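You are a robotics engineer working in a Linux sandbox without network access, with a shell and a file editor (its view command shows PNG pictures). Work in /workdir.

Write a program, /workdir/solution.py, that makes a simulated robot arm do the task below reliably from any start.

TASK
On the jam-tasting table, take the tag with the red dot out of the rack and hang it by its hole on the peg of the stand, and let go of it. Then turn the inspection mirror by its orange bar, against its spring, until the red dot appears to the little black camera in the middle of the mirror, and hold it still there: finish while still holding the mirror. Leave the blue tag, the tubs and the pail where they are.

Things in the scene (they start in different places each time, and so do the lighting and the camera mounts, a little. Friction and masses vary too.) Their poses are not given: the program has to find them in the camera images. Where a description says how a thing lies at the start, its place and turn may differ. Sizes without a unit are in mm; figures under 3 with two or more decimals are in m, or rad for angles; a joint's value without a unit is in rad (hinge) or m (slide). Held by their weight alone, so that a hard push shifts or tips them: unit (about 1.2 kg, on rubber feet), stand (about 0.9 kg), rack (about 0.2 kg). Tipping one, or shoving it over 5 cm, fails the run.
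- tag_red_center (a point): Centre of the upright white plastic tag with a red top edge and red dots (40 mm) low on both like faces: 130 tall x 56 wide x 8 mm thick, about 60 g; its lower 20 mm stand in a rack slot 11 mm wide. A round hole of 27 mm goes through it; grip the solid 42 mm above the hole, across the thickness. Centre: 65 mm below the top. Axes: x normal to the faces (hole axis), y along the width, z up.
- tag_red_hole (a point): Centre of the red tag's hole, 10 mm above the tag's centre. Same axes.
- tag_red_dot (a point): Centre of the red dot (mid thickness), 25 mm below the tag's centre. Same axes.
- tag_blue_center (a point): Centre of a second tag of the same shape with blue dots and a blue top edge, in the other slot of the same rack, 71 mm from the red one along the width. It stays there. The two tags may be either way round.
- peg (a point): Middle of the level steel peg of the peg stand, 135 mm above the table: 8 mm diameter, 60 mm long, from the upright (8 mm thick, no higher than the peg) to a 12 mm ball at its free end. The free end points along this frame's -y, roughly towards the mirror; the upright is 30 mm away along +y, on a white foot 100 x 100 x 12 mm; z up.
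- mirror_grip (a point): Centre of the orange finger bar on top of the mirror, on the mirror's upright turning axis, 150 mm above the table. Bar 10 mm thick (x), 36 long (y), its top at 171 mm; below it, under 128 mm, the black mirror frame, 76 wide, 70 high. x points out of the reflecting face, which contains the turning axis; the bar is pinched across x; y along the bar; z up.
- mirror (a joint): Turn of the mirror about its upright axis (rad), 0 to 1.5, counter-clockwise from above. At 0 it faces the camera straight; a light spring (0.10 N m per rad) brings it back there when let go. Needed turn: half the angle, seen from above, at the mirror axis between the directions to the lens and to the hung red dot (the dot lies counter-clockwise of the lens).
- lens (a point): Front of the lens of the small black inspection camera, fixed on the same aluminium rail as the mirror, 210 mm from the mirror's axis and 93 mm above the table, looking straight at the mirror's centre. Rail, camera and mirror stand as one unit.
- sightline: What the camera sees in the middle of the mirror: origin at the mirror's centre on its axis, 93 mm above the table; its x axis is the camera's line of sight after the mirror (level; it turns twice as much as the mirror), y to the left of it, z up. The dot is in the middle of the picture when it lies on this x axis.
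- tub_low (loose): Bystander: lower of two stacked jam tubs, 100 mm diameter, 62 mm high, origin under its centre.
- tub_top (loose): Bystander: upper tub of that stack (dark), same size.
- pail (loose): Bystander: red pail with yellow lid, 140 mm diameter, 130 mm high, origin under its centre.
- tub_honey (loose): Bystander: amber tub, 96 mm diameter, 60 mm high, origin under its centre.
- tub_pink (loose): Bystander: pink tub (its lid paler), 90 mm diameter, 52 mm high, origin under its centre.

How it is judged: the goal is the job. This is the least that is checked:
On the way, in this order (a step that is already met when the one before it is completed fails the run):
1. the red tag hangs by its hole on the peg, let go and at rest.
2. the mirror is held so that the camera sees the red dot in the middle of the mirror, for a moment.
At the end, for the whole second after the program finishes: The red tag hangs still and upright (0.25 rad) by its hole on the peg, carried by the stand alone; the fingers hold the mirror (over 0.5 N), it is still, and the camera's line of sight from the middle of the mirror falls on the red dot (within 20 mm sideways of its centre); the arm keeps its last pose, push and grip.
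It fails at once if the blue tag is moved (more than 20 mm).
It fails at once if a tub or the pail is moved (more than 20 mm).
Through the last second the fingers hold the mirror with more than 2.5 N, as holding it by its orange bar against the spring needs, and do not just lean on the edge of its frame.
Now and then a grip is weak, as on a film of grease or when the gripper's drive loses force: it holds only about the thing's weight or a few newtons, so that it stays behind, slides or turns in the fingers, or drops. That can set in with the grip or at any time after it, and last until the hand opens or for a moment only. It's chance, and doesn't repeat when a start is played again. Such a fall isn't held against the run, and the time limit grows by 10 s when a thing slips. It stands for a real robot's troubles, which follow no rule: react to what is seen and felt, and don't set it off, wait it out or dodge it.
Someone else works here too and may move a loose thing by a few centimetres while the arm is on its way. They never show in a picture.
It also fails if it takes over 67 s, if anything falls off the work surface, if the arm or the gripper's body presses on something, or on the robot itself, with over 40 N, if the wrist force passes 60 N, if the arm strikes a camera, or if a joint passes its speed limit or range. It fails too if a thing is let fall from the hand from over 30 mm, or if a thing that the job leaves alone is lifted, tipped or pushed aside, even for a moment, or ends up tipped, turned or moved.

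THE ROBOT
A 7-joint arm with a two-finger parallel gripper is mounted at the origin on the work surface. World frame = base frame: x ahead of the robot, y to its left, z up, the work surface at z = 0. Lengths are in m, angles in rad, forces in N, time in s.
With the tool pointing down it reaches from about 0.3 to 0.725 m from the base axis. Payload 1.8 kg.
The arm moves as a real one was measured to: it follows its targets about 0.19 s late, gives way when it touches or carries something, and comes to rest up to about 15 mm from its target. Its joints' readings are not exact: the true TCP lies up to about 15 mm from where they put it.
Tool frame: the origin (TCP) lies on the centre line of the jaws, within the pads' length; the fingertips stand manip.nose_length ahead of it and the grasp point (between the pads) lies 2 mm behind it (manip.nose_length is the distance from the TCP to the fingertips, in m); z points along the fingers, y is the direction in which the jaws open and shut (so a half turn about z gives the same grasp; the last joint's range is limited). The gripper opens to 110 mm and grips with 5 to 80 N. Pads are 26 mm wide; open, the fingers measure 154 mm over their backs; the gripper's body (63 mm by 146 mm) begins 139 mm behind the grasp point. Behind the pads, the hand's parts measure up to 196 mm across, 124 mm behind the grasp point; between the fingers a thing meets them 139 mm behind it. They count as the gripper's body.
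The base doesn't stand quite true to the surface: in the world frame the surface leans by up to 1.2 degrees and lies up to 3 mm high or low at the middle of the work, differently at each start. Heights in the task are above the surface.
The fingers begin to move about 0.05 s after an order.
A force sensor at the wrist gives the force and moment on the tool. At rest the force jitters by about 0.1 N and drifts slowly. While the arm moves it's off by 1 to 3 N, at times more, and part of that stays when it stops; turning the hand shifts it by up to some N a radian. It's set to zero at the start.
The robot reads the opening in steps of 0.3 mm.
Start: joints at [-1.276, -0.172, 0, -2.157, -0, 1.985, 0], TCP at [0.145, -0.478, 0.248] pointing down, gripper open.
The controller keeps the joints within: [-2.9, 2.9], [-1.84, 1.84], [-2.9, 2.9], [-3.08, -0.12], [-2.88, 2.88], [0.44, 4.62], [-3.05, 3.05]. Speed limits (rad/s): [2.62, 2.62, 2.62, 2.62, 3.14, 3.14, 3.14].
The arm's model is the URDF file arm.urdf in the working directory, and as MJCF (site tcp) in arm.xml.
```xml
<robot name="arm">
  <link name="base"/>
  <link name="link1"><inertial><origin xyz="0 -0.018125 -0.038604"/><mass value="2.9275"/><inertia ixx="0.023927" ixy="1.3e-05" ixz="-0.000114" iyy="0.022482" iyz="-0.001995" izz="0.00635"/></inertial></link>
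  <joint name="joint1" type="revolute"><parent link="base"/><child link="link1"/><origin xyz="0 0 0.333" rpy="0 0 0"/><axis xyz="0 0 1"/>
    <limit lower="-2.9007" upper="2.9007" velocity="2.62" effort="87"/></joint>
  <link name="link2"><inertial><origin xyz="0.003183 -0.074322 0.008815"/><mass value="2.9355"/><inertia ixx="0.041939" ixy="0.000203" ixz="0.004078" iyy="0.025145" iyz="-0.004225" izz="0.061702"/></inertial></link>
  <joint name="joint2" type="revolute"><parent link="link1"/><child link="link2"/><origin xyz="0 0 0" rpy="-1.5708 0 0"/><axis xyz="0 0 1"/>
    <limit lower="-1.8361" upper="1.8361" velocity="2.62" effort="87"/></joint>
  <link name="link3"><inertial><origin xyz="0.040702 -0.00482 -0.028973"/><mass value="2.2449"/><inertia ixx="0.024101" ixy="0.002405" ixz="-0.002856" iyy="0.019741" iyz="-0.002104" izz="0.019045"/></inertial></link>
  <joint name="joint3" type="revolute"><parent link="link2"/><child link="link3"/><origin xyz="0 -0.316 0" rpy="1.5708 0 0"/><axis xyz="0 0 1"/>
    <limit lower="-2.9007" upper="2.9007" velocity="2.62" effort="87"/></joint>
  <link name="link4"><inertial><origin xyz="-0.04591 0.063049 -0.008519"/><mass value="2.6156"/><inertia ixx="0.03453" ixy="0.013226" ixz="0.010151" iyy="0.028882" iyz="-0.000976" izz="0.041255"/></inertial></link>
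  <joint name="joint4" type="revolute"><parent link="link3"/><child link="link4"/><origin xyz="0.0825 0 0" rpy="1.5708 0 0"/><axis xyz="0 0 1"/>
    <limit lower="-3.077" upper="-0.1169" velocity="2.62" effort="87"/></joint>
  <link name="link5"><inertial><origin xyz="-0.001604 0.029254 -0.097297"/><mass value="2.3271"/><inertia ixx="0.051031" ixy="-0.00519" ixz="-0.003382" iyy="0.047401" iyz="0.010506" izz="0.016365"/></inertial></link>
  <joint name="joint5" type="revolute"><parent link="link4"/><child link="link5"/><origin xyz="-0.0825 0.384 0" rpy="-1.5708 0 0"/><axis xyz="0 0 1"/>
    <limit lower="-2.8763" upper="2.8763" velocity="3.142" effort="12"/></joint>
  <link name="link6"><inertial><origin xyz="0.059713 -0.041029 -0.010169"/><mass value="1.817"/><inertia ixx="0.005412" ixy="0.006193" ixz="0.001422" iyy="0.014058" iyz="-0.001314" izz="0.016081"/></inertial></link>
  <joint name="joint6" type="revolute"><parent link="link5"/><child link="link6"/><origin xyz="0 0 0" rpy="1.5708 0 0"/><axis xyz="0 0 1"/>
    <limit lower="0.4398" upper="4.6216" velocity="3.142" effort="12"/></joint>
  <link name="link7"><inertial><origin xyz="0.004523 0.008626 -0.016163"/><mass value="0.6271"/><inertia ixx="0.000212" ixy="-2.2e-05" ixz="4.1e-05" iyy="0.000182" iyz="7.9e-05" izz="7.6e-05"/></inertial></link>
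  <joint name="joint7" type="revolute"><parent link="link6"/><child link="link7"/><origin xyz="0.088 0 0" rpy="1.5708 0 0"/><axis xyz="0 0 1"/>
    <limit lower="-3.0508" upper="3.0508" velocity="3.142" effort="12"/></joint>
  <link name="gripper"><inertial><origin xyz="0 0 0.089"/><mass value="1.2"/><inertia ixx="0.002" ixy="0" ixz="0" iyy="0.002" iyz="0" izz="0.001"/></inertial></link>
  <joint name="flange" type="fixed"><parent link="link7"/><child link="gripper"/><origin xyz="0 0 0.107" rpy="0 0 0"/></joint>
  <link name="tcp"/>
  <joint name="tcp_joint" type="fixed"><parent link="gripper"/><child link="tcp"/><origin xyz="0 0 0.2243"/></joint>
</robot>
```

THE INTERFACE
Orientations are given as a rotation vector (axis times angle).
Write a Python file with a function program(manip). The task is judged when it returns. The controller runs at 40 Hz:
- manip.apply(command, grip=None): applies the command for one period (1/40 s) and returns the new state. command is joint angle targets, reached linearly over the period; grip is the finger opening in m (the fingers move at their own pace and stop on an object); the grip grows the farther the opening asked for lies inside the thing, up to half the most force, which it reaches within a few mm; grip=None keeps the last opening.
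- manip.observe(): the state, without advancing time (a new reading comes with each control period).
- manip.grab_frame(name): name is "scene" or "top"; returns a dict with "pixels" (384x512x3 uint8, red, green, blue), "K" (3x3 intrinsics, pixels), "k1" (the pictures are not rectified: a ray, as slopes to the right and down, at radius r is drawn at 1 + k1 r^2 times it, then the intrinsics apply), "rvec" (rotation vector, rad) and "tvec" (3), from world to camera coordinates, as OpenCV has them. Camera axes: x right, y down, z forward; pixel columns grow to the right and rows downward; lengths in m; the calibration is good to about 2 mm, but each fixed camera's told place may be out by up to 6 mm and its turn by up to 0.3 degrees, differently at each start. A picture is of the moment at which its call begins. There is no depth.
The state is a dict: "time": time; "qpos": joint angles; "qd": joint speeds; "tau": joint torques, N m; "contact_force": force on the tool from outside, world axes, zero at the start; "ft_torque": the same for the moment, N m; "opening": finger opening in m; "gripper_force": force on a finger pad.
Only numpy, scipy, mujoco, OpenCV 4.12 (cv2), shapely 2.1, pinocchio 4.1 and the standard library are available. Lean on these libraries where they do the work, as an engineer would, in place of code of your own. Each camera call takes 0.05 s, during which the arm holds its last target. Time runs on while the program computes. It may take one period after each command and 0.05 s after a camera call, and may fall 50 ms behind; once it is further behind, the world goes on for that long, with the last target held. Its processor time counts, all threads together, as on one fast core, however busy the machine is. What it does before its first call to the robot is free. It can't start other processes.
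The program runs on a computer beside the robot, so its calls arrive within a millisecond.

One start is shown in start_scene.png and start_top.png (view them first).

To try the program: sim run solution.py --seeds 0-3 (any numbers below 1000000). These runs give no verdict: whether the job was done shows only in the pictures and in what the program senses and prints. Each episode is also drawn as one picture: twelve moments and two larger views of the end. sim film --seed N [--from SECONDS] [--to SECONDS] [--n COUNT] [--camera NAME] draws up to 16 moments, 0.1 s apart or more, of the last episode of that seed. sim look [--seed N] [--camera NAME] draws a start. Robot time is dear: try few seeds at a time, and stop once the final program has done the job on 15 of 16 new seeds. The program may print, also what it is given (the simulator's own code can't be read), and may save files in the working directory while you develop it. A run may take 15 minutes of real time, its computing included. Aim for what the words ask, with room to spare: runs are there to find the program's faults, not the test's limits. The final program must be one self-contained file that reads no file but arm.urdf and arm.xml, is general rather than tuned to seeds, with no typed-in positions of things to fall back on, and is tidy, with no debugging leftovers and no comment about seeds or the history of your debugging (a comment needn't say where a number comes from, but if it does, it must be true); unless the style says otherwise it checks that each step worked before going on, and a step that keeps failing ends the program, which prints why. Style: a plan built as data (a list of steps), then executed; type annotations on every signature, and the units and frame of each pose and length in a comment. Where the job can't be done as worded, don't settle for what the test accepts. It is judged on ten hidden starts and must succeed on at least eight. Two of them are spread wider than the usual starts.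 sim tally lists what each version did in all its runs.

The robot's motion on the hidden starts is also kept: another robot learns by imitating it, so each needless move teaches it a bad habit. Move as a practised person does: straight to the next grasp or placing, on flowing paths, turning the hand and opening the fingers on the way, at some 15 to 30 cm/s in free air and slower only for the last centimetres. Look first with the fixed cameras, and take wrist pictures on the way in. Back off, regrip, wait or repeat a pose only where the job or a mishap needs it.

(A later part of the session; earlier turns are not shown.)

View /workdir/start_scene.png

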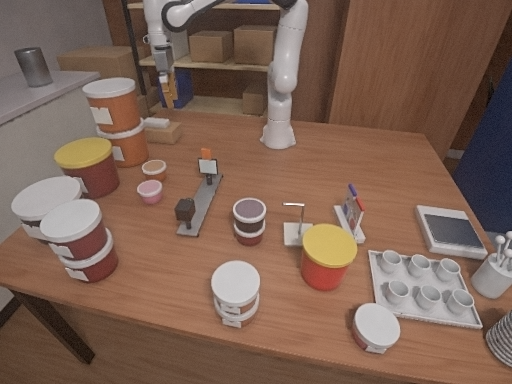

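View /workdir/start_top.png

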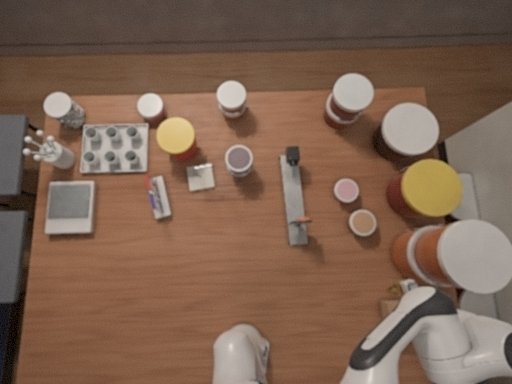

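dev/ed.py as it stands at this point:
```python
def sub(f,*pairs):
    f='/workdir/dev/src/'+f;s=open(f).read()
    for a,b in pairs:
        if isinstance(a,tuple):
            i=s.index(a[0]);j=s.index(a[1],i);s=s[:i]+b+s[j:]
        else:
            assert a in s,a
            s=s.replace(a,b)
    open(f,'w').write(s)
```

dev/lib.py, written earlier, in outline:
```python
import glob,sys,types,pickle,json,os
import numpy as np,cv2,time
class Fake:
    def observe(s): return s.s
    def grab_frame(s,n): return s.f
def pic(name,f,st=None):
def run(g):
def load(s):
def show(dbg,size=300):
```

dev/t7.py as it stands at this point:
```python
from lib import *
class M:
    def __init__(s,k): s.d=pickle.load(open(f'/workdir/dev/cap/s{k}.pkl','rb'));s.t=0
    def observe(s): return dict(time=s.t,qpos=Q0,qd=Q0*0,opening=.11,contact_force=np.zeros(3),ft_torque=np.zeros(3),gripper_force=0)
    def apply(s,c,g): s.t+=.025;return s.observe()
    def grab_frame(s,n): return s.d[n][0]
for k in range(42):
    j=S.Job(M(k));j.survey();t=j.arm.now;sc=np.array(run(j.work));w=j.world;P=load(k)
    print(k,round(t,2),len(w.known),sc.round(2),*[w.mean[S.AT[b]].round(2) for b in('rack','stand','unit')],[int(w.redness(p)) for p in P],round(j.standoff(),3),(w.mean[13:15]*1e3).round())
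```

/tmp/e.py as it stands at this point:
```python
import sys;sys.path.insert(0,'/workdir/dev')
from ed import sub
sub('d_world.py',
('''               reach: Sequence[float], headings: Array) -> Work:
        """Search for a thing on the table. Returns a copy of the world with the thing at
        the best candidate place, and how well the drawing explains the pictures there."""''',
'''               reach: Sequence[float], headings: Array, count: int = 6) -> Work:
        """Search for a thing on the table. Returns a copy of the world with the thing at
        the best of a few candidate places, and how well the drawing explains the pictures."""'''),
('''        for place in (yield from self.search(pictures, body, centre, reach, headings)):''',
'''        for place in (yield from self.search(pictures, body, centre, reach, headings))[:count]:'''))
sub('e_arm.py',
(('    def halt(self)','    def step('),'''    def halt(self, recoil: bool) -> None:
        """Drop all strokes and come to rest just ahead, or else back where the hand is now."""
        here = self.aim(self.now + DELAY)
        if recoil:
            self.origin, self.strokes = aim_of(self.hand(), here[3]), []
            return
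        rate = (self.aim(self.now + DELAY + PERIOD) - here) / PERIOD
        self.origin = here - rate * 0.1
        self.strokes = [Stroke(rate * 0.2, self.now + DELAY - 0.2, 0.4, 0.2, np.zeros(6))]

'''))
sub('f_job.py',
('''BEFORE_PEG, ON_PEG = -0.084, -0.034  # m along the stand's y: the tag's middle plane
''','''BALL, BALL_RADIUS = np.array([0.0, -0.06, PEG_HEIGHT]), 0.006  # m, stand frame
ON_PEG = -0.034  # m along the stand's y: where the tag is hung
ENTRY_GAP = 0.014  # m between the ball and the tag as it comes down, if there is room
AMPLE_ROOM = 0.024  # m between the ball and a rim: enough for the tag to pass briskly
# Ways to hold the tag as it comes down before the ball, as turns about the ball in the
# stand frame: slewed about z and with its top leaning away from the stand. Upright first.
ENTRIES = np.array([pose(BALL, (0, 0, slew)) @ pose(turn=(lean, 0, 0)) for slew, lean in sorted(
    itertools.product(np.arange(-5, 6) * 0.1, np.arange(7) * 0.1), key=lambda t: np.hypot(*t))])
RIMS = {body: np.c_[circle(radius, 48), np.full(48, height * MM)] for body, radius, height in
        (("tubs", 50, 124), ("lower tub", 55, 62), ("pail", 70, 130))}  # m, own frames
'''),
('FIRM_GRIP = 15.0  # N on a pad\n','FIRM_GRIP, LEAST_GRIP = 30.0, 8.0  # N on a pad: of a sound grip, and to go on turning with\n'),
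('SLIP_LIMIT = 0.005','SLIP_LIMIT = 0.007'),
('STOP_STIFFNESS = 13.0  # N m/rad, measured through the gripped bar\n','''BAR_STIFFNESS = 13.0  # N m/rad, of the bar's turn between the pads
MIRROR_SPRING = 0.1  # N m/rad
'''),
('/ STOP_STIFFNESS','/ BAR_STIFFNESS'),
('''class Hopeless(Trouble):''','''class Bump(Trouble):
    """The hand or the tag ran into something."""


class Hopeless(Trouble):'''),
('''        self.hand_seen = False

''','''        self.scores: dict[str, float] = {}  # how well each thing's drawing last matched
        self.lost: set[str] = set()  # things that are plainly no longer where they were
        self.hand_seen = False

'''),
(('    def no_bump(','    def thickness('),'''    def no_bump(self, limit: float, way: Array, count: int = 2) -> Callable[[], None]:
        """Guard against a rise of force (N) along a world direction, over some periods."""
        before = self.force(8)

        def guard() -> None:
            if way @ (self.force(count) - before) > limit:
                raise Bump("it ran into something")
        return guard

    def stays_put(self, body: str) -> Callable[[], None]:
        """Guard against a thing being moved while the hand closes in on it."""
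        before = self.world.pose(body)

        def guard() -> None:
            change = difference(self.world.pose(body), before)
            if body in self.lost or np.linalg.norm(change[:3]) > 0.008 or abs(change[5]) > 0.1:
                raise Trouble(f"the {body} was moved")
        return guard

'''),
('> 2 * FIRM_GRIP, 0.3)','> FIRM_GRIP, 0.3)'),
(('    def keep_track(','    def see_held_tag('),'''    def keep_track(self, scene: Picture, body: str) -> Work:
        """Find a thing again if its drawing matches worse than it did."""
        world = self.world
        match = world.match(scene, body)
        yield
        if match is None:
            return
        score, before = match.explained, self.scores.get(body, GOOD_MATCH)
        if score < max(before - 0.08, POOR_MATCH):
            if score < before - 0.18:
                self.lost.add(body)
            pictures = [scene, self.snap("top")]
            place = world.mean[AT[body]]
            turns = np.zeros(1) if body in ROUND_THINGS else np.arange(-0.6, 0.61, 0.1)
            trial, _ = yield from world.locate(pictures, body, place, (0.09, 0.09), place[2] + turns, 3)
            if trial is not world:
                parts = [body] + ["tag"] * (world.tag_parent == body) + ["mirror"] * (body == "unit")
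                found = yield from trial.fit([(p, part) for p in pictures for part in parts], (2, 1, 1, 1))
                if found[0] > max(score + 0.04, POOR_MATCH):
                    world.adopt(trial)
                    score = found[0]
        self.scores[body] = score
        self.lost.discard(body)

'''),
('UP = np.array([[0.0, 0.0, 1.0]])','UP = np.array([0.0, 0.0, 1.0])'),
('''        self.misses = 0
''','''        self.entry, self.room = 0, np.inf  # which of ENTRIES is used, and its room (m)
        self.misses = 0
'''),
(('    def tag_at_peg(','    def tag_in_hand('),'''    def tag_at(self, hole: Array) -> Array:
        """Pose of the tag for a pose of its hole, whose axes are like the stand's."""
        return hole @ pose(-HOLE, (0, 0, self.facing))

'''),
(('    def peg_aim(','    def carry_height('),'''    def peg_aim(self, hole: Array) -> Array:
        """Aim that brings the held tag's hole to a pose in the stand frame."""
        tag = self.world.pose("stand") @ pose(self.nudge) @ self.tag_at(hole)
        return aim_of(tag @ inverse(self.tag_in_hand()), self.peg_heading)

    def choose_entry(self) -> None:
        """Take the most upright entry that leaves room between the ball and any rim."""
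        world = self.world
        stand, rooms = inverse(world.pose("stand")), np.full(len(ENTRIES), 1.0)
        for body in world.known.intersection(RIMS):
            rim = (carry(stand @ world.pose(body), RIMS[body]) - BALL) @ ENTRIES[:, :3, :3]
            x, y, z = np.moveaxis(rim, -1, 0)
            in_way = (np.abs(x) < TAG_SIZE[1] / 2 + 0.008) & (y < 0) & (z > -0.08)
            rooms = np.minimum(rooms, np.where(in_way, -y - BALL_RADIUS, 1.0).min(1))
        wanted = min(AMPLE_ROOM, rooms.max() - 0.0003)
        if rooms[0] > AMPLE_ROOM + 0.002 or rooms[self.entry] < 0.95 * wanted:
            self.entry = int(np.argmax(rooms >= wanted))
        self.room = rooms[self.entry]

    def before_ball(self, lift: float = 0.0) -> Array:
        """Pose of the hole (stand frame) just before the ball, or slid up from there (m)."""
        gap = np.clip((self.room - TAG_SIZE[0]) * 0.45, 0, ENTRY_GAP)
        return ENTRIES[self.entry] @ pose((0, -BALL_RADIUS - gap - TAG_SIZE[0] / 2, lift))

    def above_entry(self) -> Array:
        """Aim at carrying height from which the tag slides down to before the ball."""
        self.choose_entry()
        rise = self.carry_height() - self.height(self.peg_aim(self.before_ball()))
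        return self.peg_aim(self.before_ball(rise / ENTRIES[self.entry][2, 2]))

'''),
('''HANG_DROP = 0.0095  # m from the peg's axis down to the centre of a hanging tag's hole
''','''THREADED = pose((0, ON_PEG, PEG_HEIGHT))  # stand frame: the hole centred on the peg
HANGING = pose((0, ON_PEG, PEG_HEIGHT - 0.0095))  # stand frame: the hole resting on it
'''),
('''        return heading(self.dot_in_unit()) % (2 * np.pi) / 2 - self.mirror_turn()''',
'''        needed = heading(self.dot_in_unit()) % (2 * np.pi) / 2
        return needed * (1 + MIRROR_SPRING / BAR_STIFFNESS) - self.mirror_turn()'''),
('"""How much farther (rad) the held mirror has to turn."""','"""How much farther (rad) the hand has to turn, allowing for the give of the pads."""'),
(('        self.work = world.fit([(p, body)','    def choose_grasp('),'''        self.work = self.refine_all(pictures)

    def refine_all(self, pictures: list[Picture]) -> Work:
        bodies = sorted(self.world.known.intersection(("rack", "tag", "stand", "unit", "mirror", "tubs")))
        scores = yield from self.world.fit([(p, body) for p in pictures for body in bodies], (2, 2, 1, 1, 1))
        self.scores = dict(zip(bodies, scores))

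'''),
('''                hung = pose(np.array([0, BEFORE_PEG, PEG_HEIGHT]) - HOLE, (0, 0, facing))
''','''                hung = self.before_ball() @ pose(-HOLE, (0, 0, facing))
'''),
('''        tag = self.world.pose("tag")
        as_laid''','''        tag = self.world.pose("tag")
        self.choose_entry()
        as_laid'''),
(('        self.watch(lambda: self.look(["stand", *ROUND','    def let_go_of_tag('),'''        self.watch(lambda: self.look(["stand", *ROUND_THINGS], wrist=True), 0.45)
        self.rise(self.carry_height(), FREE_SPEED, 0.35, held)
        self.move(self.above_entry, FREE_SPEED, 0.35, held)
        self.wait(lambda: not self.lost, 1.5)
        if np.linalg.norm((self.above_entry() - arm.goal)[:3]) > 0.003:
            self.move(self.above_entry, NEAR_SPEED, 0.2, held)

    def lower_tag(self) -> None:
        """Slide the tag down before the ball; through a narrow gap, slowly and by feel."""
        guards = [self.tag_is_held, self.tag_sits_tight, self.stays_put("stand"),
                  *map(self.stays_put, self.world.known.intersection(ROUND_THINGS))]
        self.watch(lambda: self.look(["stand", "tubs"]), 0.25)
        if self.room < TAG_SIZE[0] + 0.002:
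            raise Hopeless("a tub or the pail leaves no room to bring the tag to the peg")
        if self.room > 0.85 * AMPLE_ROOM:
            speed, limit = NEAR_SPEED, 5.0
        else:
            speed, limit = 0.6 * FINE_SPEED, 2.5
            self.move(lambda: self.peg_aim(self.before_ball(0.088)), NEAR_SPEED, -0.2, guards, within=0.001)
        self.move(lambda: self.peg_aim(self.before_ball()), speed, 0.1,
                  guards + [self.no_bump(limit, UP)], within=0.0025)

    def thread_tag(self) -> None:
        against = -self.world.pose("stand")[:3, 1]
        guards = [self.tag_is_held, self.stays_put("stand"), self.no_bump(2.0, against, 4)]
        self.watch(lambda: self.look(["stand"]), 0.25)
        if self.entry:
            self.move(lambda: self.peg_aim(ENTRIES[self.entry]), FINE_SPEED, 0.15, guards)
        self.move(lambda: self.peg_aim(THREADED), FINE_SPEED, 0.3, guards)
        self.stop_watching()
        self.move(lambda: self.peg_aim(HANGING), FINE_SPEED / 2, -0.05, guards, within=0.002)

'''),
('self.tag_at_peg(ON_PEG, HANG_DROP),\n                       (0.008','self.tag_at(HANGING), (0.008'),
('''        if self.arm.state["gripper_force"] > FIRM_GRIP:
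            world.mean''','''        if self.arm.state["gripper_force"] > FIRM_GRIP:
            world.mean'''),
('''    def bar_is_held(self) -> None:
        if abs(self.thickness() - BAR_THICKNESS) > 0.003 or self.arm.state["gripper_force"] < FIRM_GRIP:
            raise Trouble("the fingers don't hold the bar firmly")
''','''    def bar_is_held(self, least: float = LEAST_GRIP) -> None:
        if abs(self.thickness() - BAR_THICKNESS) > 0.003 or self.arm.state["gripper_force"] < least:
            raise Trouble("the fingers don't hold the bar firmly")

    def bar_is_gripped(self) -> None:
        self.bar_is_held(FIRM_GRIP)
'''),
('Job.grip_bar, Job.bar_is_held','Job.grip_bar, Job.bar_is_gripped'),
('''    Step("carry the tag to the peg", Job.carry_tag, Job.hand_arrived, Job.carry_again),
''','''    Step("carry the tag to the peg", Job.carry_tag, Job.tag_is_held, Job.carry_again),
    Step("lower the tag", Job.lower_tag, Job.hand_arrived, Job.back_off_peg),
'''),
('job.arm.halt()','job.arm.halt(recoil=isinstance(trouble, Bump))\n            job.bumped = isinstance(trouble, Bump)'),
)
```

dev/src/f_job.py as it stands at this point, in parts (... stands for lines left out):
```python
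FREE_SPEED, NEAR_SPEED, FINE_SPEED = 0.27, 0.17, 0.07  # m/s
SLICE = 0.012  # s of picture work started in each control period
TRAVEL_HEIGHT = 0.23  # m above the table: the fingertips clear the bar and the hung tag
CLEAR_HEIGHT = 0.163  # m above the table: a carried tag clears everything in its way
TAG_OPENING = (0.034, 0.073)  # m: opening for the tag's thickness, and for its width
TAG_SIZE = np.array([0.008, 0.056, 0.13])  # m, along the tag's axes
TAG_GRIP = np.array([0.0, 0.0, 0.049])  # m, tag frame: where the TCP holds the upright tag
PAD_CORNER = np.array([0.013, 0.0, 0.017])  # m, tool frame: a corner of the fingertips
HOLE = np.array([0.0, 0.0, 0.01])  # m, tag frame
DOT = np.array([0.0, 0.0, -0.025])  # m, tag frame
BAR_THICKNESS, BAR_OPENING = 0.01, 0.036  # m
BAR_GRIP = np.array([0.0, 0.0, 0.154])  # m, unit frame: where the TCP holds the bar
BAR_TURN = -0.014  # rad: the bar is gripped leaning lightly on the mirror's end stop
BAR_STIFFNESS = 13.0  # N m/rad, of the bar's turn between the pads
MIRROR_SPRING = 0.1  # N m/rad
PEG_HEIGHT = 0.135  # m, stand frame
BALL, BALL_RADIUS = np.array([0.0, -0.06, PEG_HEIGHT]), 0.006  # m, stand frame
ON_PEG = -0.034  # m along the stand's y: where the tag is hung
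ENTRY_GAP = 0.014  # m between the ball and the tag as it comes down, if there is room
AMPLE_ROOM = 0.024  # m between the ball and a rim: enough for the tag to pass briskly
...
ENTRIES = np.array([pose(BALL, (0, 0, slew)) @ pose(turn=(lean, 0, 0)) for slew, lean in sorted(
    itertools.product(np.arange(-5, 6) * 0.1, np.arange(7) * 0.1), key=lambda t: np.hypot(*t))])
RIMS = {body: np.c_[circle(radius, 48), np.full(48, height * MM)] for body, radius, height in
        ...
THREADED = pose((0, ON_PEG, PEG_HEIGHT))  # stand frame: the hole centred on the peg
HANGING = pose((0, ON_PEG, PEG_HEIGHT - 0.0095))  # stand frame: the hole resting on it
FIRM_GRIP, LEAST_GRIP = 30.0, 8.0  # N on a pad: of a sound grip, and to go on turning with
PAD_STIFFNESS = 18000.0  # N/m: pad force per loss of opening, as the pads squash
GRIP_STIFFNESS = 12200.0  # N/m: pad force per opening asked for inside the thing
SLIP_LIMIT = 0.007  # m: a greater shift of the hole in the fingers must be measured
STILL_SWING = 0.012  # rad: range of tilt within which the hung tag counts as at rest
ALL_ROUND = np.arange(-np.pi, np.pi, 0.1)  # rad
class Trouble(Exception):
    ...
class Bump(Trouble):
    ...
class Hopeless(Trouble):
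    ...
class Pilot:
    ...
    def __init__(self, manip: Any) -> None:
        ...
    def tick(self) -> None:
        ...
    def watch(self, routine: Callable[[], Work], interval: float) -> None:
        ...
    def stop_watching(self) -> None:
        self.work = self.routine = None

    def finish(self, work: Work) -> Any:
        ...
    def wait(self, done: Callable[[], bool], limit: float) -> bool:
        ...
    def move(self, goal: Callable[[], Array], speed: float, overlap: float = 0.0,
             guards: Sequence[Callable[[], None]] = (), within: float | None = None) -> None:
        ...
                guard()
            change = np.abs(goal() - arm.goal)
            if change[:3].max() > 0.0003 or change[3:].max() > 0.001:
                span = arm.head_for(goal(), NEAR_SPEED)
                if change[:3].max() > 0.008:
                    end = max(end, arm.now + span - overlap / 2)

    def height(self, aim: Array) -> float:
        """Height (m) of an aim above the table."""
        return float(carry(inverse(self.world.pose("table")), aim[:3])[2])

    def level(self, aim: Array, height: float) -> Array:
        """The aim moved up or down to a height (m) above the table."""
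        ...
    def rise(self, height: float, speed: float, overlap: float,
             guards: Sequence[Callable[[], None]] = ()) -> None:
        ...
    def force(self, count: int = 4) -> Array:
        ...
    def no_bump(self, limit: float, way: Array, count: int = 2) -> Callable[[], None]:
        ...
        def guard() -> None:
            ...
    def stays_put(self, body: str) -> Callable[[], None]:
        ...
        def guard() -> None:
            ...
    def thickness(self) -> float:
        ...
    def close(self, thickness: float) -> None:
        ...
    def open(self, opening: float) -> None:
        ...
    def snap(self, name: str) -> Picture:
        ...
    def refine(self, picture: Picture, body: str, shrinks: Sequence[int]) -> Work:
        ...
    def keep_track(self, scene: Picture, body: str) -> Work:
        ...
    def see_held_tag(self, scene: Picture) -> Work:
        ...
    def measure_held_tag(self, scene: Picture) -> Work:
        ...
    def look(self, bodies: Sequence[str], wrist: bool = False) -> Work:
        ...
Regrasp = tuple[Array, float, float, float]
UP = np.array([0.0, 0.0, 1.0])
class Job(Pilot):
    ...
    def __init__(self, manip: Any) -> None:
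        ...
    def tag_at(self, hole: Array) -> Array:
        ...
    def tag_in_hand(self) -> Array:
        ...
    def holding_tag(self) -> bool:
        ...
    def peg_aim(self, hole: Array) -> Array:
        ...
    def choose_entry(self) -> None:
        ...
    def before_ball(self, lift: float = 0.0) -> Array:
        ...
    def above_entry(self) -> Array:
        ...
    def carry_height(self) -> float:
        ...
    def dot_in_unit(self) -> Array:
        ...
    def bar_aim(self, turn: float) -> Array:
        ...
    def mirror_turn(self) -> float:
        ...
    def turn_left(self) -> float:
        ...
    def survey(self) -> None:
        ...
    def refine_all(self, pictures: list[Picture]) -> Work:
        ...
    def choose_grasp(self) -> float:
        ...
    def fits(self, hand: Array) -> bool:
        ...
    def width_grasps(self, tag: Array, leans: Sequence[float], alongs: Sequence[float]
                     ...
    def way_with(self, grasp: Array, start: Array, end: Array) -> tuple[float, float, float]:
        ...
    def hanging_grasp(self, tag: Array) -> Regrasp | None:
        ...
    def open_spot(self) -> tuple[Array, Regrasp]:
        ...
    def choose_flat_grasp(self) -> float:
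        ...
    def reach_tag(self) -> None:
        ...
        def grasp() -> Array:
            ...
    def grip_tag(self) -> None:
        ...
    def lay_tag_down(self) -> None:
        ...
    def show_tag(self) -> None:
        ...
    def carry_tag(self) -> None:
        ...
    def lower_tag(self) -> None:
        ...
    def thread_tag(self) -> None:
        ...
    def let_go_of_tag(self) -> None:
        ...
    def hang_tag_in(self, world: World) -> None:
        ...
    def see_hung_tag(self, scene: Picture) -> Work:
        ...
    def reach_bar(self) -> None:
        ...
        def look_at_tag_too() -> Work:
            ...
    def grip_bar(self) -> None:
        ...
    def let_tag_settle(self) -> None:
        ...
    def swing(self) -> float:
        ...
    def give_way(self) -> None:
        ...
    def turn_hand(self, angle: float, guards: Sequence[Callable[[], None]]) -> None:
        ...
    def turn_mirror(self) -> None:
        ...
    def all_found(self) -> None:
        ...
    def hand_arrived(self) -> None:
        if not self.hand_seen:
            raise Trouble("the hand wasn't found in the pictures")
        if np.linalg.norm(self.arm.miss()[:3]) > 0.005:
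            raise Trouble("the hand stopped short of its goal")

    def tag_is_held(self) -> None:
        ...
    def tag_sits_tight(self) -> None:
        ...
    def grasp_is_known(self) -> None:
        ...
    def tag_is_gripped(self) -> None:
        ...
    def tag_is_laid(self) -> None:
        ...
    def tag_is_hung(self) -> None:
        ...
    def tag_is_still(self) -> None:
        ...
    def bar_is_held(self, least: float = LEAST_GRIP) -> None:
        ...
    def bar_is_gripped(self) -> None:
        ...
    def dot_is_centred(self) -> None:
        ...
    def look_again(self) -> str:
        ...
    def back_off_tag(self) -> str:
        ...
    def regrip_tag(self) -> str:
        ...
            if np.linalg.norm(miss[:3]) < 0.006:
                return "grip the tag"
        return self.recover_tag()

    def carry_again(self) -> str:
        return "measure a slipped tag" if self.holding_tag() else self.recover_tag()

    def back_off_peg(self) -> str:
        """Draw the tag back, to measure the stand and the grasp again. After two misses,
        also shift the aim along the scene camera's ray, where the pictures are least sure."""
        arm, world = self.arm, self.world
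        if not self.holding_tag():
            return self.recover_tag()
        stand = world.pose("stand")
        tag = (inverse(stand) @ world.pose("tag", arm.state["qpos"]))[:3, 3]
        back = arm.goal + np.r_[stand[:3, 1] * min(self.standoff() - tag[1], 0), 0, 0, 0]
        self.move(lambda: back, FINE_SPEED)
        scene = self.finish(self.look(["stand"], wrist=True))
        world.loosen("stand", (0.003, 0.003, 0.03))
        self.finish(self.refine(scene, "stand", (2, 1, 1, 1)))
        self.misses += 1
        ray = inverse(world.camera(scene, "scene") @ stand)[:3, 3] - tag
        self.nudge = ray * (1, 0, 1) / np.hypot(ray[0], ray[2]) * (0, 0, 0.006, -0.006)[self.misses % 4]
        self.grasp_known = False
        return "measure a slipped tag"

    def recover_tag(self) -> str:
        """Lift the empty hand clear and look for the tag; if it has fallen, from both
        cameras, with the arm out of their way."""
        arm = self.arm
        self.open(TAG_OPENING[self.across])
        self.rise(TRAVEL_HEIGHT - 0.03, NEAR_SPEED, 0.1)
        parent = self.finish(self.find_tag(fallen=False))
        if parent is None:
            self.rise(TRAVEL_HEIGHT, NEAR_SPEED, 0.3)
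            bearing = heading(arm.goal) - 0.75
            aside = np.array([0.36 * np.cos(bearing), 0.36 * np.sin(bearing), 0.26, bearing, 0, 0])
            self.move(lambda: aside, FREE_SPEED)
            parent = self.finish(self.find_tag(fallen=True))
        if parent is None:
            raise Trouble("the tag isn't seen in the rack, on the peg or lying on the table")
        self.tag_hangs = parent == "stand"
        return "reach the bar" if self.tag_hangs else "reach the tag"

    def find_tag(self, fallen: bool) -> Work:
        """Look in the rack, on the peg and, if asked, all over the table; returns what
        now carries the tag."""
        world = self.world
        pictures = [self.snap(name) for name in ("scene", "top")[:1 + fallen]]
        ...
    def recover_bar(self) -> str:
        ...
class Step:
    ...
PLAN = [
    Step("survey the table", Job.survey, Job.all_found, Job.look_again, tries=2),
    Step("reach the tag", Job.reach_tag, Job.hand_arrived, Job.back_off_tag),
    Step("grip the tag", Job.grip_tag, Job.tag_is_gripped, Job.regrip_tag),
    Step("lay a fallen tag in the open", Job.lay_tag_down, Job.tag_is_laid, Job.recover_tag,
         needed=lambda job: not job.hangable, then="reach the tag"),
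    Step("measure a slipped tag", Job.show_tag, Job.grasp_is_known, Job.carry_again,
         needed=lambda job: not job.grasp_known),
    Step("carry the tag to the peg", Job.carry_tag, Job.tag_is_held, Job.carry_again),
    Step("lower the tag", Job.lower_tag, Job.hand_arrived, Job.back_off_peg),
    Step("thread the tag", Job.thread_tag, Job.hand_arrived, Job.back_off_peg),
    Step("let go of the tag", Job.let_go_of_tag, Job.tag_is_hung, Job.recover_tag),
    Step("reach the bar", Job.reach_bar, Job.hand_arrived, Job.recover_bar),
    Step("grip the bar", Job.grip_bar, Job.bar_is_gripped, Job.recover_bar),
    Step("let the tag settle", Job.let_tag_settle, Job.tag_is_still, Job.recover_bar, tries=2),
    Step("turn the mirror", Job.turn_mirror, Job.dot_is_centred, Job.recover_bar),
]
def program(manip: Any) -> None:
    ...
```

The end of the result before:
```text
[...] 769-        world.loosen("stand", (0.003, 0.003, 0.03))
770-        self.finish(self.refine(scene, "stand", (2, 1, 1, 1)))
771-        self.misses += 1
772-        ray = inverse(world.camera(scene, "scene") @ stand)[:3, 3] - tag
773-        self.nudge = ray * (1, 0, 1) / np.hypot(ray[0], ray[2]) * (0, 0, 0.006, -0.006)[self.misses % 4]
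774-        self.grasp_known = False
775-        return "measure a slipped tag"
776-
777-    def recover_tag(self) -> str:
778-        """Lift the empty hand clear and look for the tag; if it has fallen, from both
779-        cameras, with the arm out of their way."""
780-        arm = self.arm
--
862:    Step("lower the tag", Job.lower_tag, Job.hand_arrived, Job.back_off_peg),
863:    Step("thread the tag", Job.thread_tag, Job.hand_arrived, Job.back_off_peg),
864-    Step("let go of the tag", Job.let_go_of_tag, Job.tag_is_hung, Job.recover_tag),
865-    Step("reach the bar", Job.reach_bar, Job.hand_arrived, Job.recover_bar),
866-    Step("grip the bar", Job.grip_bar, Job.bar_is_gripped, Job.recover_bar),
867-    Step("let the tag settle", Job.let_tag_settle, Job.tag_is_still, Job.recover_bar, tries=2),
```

```bash
cd /workdir/dev; cat > /tmp/e.py <<'E'
import sys;sys.path.insert(0,'/workdir/dev')
from ed import sub
sub('f_job.py',
('''            job.arm.halt(recoil=isinstance(trouble, Bump))
            job.bumped = isinstance(trouble, Bump)
            job.stop_watching()
''','''            job.pause(trouble)
'''),
('''        self.work = self.routine = None
''','''        self.work = self.routine = None
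        self.lost.clear()
'''),
('''        self.hand_seen = False

''','''        self.hand_seen = self.bumped = False

'''),
('''    def height(self, aim''','''    def pause(self, trouble: Trouble) -> None:
        """Stop the hand, and finish the search for anything that was moved."""
        self.bumped = isinstance(trouble, Bump)
        self.arm.halt(recoil=self.bumped)
        self.wait(lambda: not self.lost, 2.0)
        self.stop_watching()

    def height(self, aim'''),
('raise Trouble("the hand stopped short','raise Bump("the hand stopped short'),
(('    def back_off_peg(','    def recover_tag('),'''    def back_off_peg(self) -> str:
        """Get the tag clear of the peg, unless it can go straight to a moved one."""
        arm, world = self.arm, self.world
        if not self.holding_tag():
            return self.recover_tag()
        tag = world.pose("tag", arm.state["qpos"])
        aside, along, above = carry(inverse(world.pose("stand")) @ tag, HOLE) - BALL
        if abs(aside) < 0.034 and along > -0.015 and above < 0.02:
            if self.entry and along > 0:
                self.move(lambda: self.peg_aim(ENTRIES[self.entry]), FINE_SPEED, 0.15)
            self.move(lambda: self.peg_aim(self.before_ball()), FINE_SPEED)
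            along = self.before_ball()[1, 3] - BALL[1]
        leaned = self.entry
        self.choose_entry()
        if (self.grasp_known and not (self.bumped or leaned or self.entry)
                and along < -0.017 and above < 0.04):
            return "lower the tag"
        up = world.pose("tag", arm.state["qpos"])[:3, 2]
        top = arm.goal + np.r_[up / up[2] * (self.carry_height() - self.height(arm.goal)), 0, 0, 0]
        self.move(lambda: top, FINE_SPEED if leaned else NEAR_SPEED, 0.2)
        if self.bumped:
            self.doubt_aim()
        return "measure a slipped tag"

    def doubt_aim(self) -> None:
        """After a miss, have the stand and the grasp measured again. After two, also shift
        the aim along the scene camera's ray, where the pictures are least sure."""
        world = self.world
        scene = self.finish(self.look(["stand"], wrist=True))
        world.loosen("stand", (0.003, 0.003, 0.03))
        self.finish(self.refine(scene, "stand", (2, 1, 1, 1)))
        self.misses += 1
        ray = inverse(world.camera(scene, "scene") @ world.pose("stand"))[:3, 3] - BALL
        self.nudge = ray * (1, 0, 1) / np.hypot(ray[0], ray[2]) * (0, 0, 0.006, -0.006)[self.misses % 4]
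        self.grasp_known = False

'''),
)
E
python /tmp/e.py
cat > t7.py <<'E'
from lib import *
class M:
    def __init__(s,k): s.d=pickle.load(open(f'/workdir/dev/cap/s{k}.pkl','rb'));s.t=0
    def observe(s): return dict(time=s.t,qpos=Q0,qd=Q0*0,opening=.11,contact_force=np.zeros(3),ft_torque=np.zeros(3),gripper_force=0)
    def apply(s,c,g): s.t+=.025;return s.observe()
    def grab_frame(s,n): return s.d[n][0]
for k in range(42):
    j=S.Job(M(k));j.survey();t=j.arm.now;run(j.work);w=j.world;P=load(k)
    j.choose_grasp();t0=time.time();j.choose_entry();t0=time.time()-t0
    E=S.ENTRIES[j.entry];hung=w.pose('stand')@j.tag_at(j.before_ball())
    print(k,round(t,2),len(w.known),*[f'{b[:2]}{v:.2f}' for b,v in j.scores.items()],j.entry,cv2.Rodrigues(E[:3,:3])[0].ravel().round(2),round(j.room*1e3,1),(S.inverse(w.pose('stand'))@w.pose('tubs'))[:2,3],round(j.way_with(j.grasp,w.pose('tag'),hung)[0],1),round(t0*1e3,2))
E
OMP_NUM_THREADS=1 python t7.py
```

```text
0 0.6 10 mi0.70 ra0.70 st0.76 ta0.76 tu0.84 un0.62 0 [0. 0. 0.] 1000.0 [ 0.168 -0.247] 10.0 0.46
1 0.63 10 mi0.74 ra0.77 st0.69 ta0.79 tu0.85 un0.70 0 [0. 0. 0.] 1000.0 [ 0.103 -0.15 ] 8.9 0.45
2 0.63 10 mi0.79 ra0.79 st0.75 ta0.86 tu0.86 un0.80 0 [0. 0. 0.] 24.5 [ 0.046 -0.144] 8.6 0.4
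3 0.58 10 mi0.79 ra0.86 st0.71 ta0.81 tu0.88 un0.75 0 [0. 0. 0.] 1000.0 [ 0.157 -0.043] 8.3 0.43
4 0.65 10 mi0.79 ra0.79 st0.68 ta0.75 tu0.71 un0.77 0 [0. 0. 0.] 1000.0 [ 0.211 -0.03 ] 7.4 0.43
5 0.63 10 mi0.73 ra0.82 st0.73 ta0.85 tu0.83 un0.68 0 [0. 0. 0.] 1000.0 [0.147 0.024] 9.3 0.44
6 0.6 10 mi0.74 ra0.76 st0.70 ta0.78 tu0.73 un0.73 0 [0. 0. 0.] 1000.0 [-0.138  0.035] 9.5 0.42
7 0.6 10 mi0.79 ra0.78 st0.76 ta0.62 tu0.90 un0.74 0 [0. 0. 0.] 44.5 [-0.006 -0.165] 9.9 0.46
8 0.6 10 mi0.81 ra0.78 st0.71 ta0.78 tu0.86 un0.79 0 [0. 0. 0.] 1000.0 [ 0.143 -0.089] 8.8 0.43
9 0.58 10 mi0.78 ra0.83 st0.76 ta0.82 tu0.85 un0.73 0 [0. 0. 0.] 1000.0 [ 0.269 -0.076] 9.6 0.73
10 0.58 10 mi0.68 ra0.63 st0.75 ta0.60 tu0.84 un0.67 0 [0. 0. 0.] 1000.0 [ 0.251 -0.06 ] 9.8 0.44
11 0.58 10 mi0.72 ra0.76 st0.74 ta0.76 tu0.82 un0.73 0 [0. 0. 0.] 1000.0 [ 0.274 -0.069] 7.5 0.44
12 0.6 10 mi0.74 ra0.78 st0.76 ta0.87 tu0.80 un0.76 0 [0. 0. 0.] 1000.0 [0.164 0.   ] 11.2 0.47
13 0.63 10 mi0.75 ra0.80 st0.64 ta0.77 tu0.78 un0.75 0 [0. 0. 0.] 1000.0 [0.156 0.027] 8.6 0.41
14 0.6 10 mi0.77 ra0.78 st0.74 ta0.79 tu0.65 un0.72 0 [0. 0. 0.] 1000.0 [ 0.137 -0.018] 10.6 0.4
15 0.6 10 mi0.71 ra0.78 st0.68 ta0.86 tu0.89 un0.72 0 [0. 0. 0.] 40.0 [ 0.085 -0.129] inf 0.41
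16 0.58 10 mi0.72 ra0.77 st0.76 ta0.80 tu0.87 un0.77 0 [0. 0. 0.] 1000.0 [ 0.239 -0.061] 8.0 0.41
17 0.6 10 mi0.75 ra0.78 st0.76 ta0.70 tu0.87 un0.77 0 [0. 0. 0.] 1000.0 [ 0.123 -0.06 ] 8.4 0.46
18 0.58 10 mi0.69 ra0.74 st0.68 ta0.72 tu0.85 un0.69 0 [0. 0. 0.] 1000.0 [ 0.108 -0.143] 7.7 0.43
19 0.58 10 mi0.70 ra0.79 st0.79 ta0.85 tu0.84 un0.73 0 [0. 0. 0.] 1000.0 [ 0.121 -0.14 ] 8.5 0.42
20 0.58 10 mi0.73 ra0.79 st0.73 ta0.80 tu0.64 un0.66 0 [0. 0. 0.] 1000.0 [ 0.153 -0.178] 8.9 0.44
21 0.58 10 mi0.80 ra0.79 st0.74 ta0.81 tu0.88 un0.71 0 [0. 0. 0.] 1000.0 [0.27  0.038] 10.1 0.41
22 0.55 10 mi0.81 ra0.78 st0.74 ta0.79 tu0.86 un0.76 0 [0. 0. 0.] 1000.0 [ 0.17  -0.145] 8.9 0.41
23 0.58 10 mi0.82 ra0.75 st0.71 ta0.76 tu0.78 un0.77 0 [0. 0. 0.] 1000.0 [ 0.235 -0.061] 10.3 0.44
24 0.55 10 mi0.78 ra0.80 st0.75 ta0.76 tu0.88 un0.72 0 [0. 0. 0.] 1000.0 [ 0.286 -0.057] 9.1 0.44
25 0.6 10 mi0.74 ra0.79 st0.64 ta0.87 tu0.81 un0.70 0 [0. 0. 0.] 1000.0 [ 0.188 -0.054] 8.1 0.41
26 0.63 10 mi0.79 ra0.78 st0.72 ta0.77 tu0.78 un0.72 0 [0. 0. 0.] 1000.0 [ 0.136 -0.077] 7.2 0.47
27 0.63 10 mi0.81 ra0.77 st0.70 ta0.73 tu0.91 un0.76 0 [0. 0. 0.] 1000.0 [-0.127  0.022] 9.3 0.44
28 0.6 10 mi0.79 ra0.79 st0.72 ta0.76 tu0.76 un0.70 0 [0. 0. 0.] 72.5 [ 0.069 -0.181] 7.9 0.41
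29 0.63 10 mi0.79 ra0.78 st0.76 ta0.83 tu0.71 un0.78 0 [0. 0. 0.] 1000.0 [ 0.225 -0.074] 9.4 0.43
30 0.58 10 mi0.78 ra0.80 st0.73 ta0.86 tu0.82 un0.78 21 [0.1  0.01 0.3 ] 24.8 [ 0.047 -0.129] 10.5 0.37
31 0.55 10 mi0.81 ra0.78 st0.58 ta0.79 tu0.80 un0.77 0 [0. 0. 0.] 1000.0 [0.334 0.101] 8.0 0.37
32 0.58 10 mi0.77 ra0.74 st0.67 ta0.77 tu0.63 un0.79 43 [0.4  0.06 0.3 ] 18.6 [ 0.026 -0.127] 9.3 0.44
33 0.6 10 mi0.69 ra0.78 st0.74 ta0.78 tu0.87 un0.69 0 [0. 0. 0.] 1000.0 [ 0.118 -0.118] 10.9 0.38
34 0.6 10 mi0.82 ra0.82 st0.70 ta0.83 tu0.81 un0.73 0 [0. 0. 0.] 36.1 [ 0.081 -0.127] inf 0.45
35 0.63 10 mi0.80 ra0.74 st0.76 ta0.70 tu0.49 un0.80 0 [0. 0. 0.] 1000.0 [ 0.134 -0.047] 9.8 0.45
36 0.6 10 mi0.79 ra0.82 st0.69 ta0.82 tu0.91 un0.77 0 [0. 0. 0.] 1000.0 [ 0.172 -0.147] 9.4 0.43
37 0.6 10 mi0.77 ra0.86 st0.70 ta0.89 tu0.86 un0.77 0 [0. 0. 0.] 1000.0 [0.239 0.033] 8.0 0.39
38 0.6 10 mi0.77 ra0.73 st0.72 ta0.79 tu0.80 un0.71 0 [0. 0. 0.] 1000.0 [0.187 0.01 ] 9.6 0.46
39 0.6 10 mi0.76 ra0.81 st0.68 ta0.87 tu0.90 un0.75 0 [0. 0. 0.] 1000.0 [ 0.138 -0.113] 9.5 0.43
40 0.6 10 mi0.72 ra0.73 st0.76 ta0.73 tu0.87 un0.69 0 [0. 0. 0.] 1000.0 [ 0.221 -0.197] 10.1 0.4
41 0.58 10 mi0.82 ra0.84 st0.82 ta0.82 tu0.76 un0.76 0 [0. 0. 0.] 1000.0 [ 0.186 -0.045] 8.4 0.45
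```

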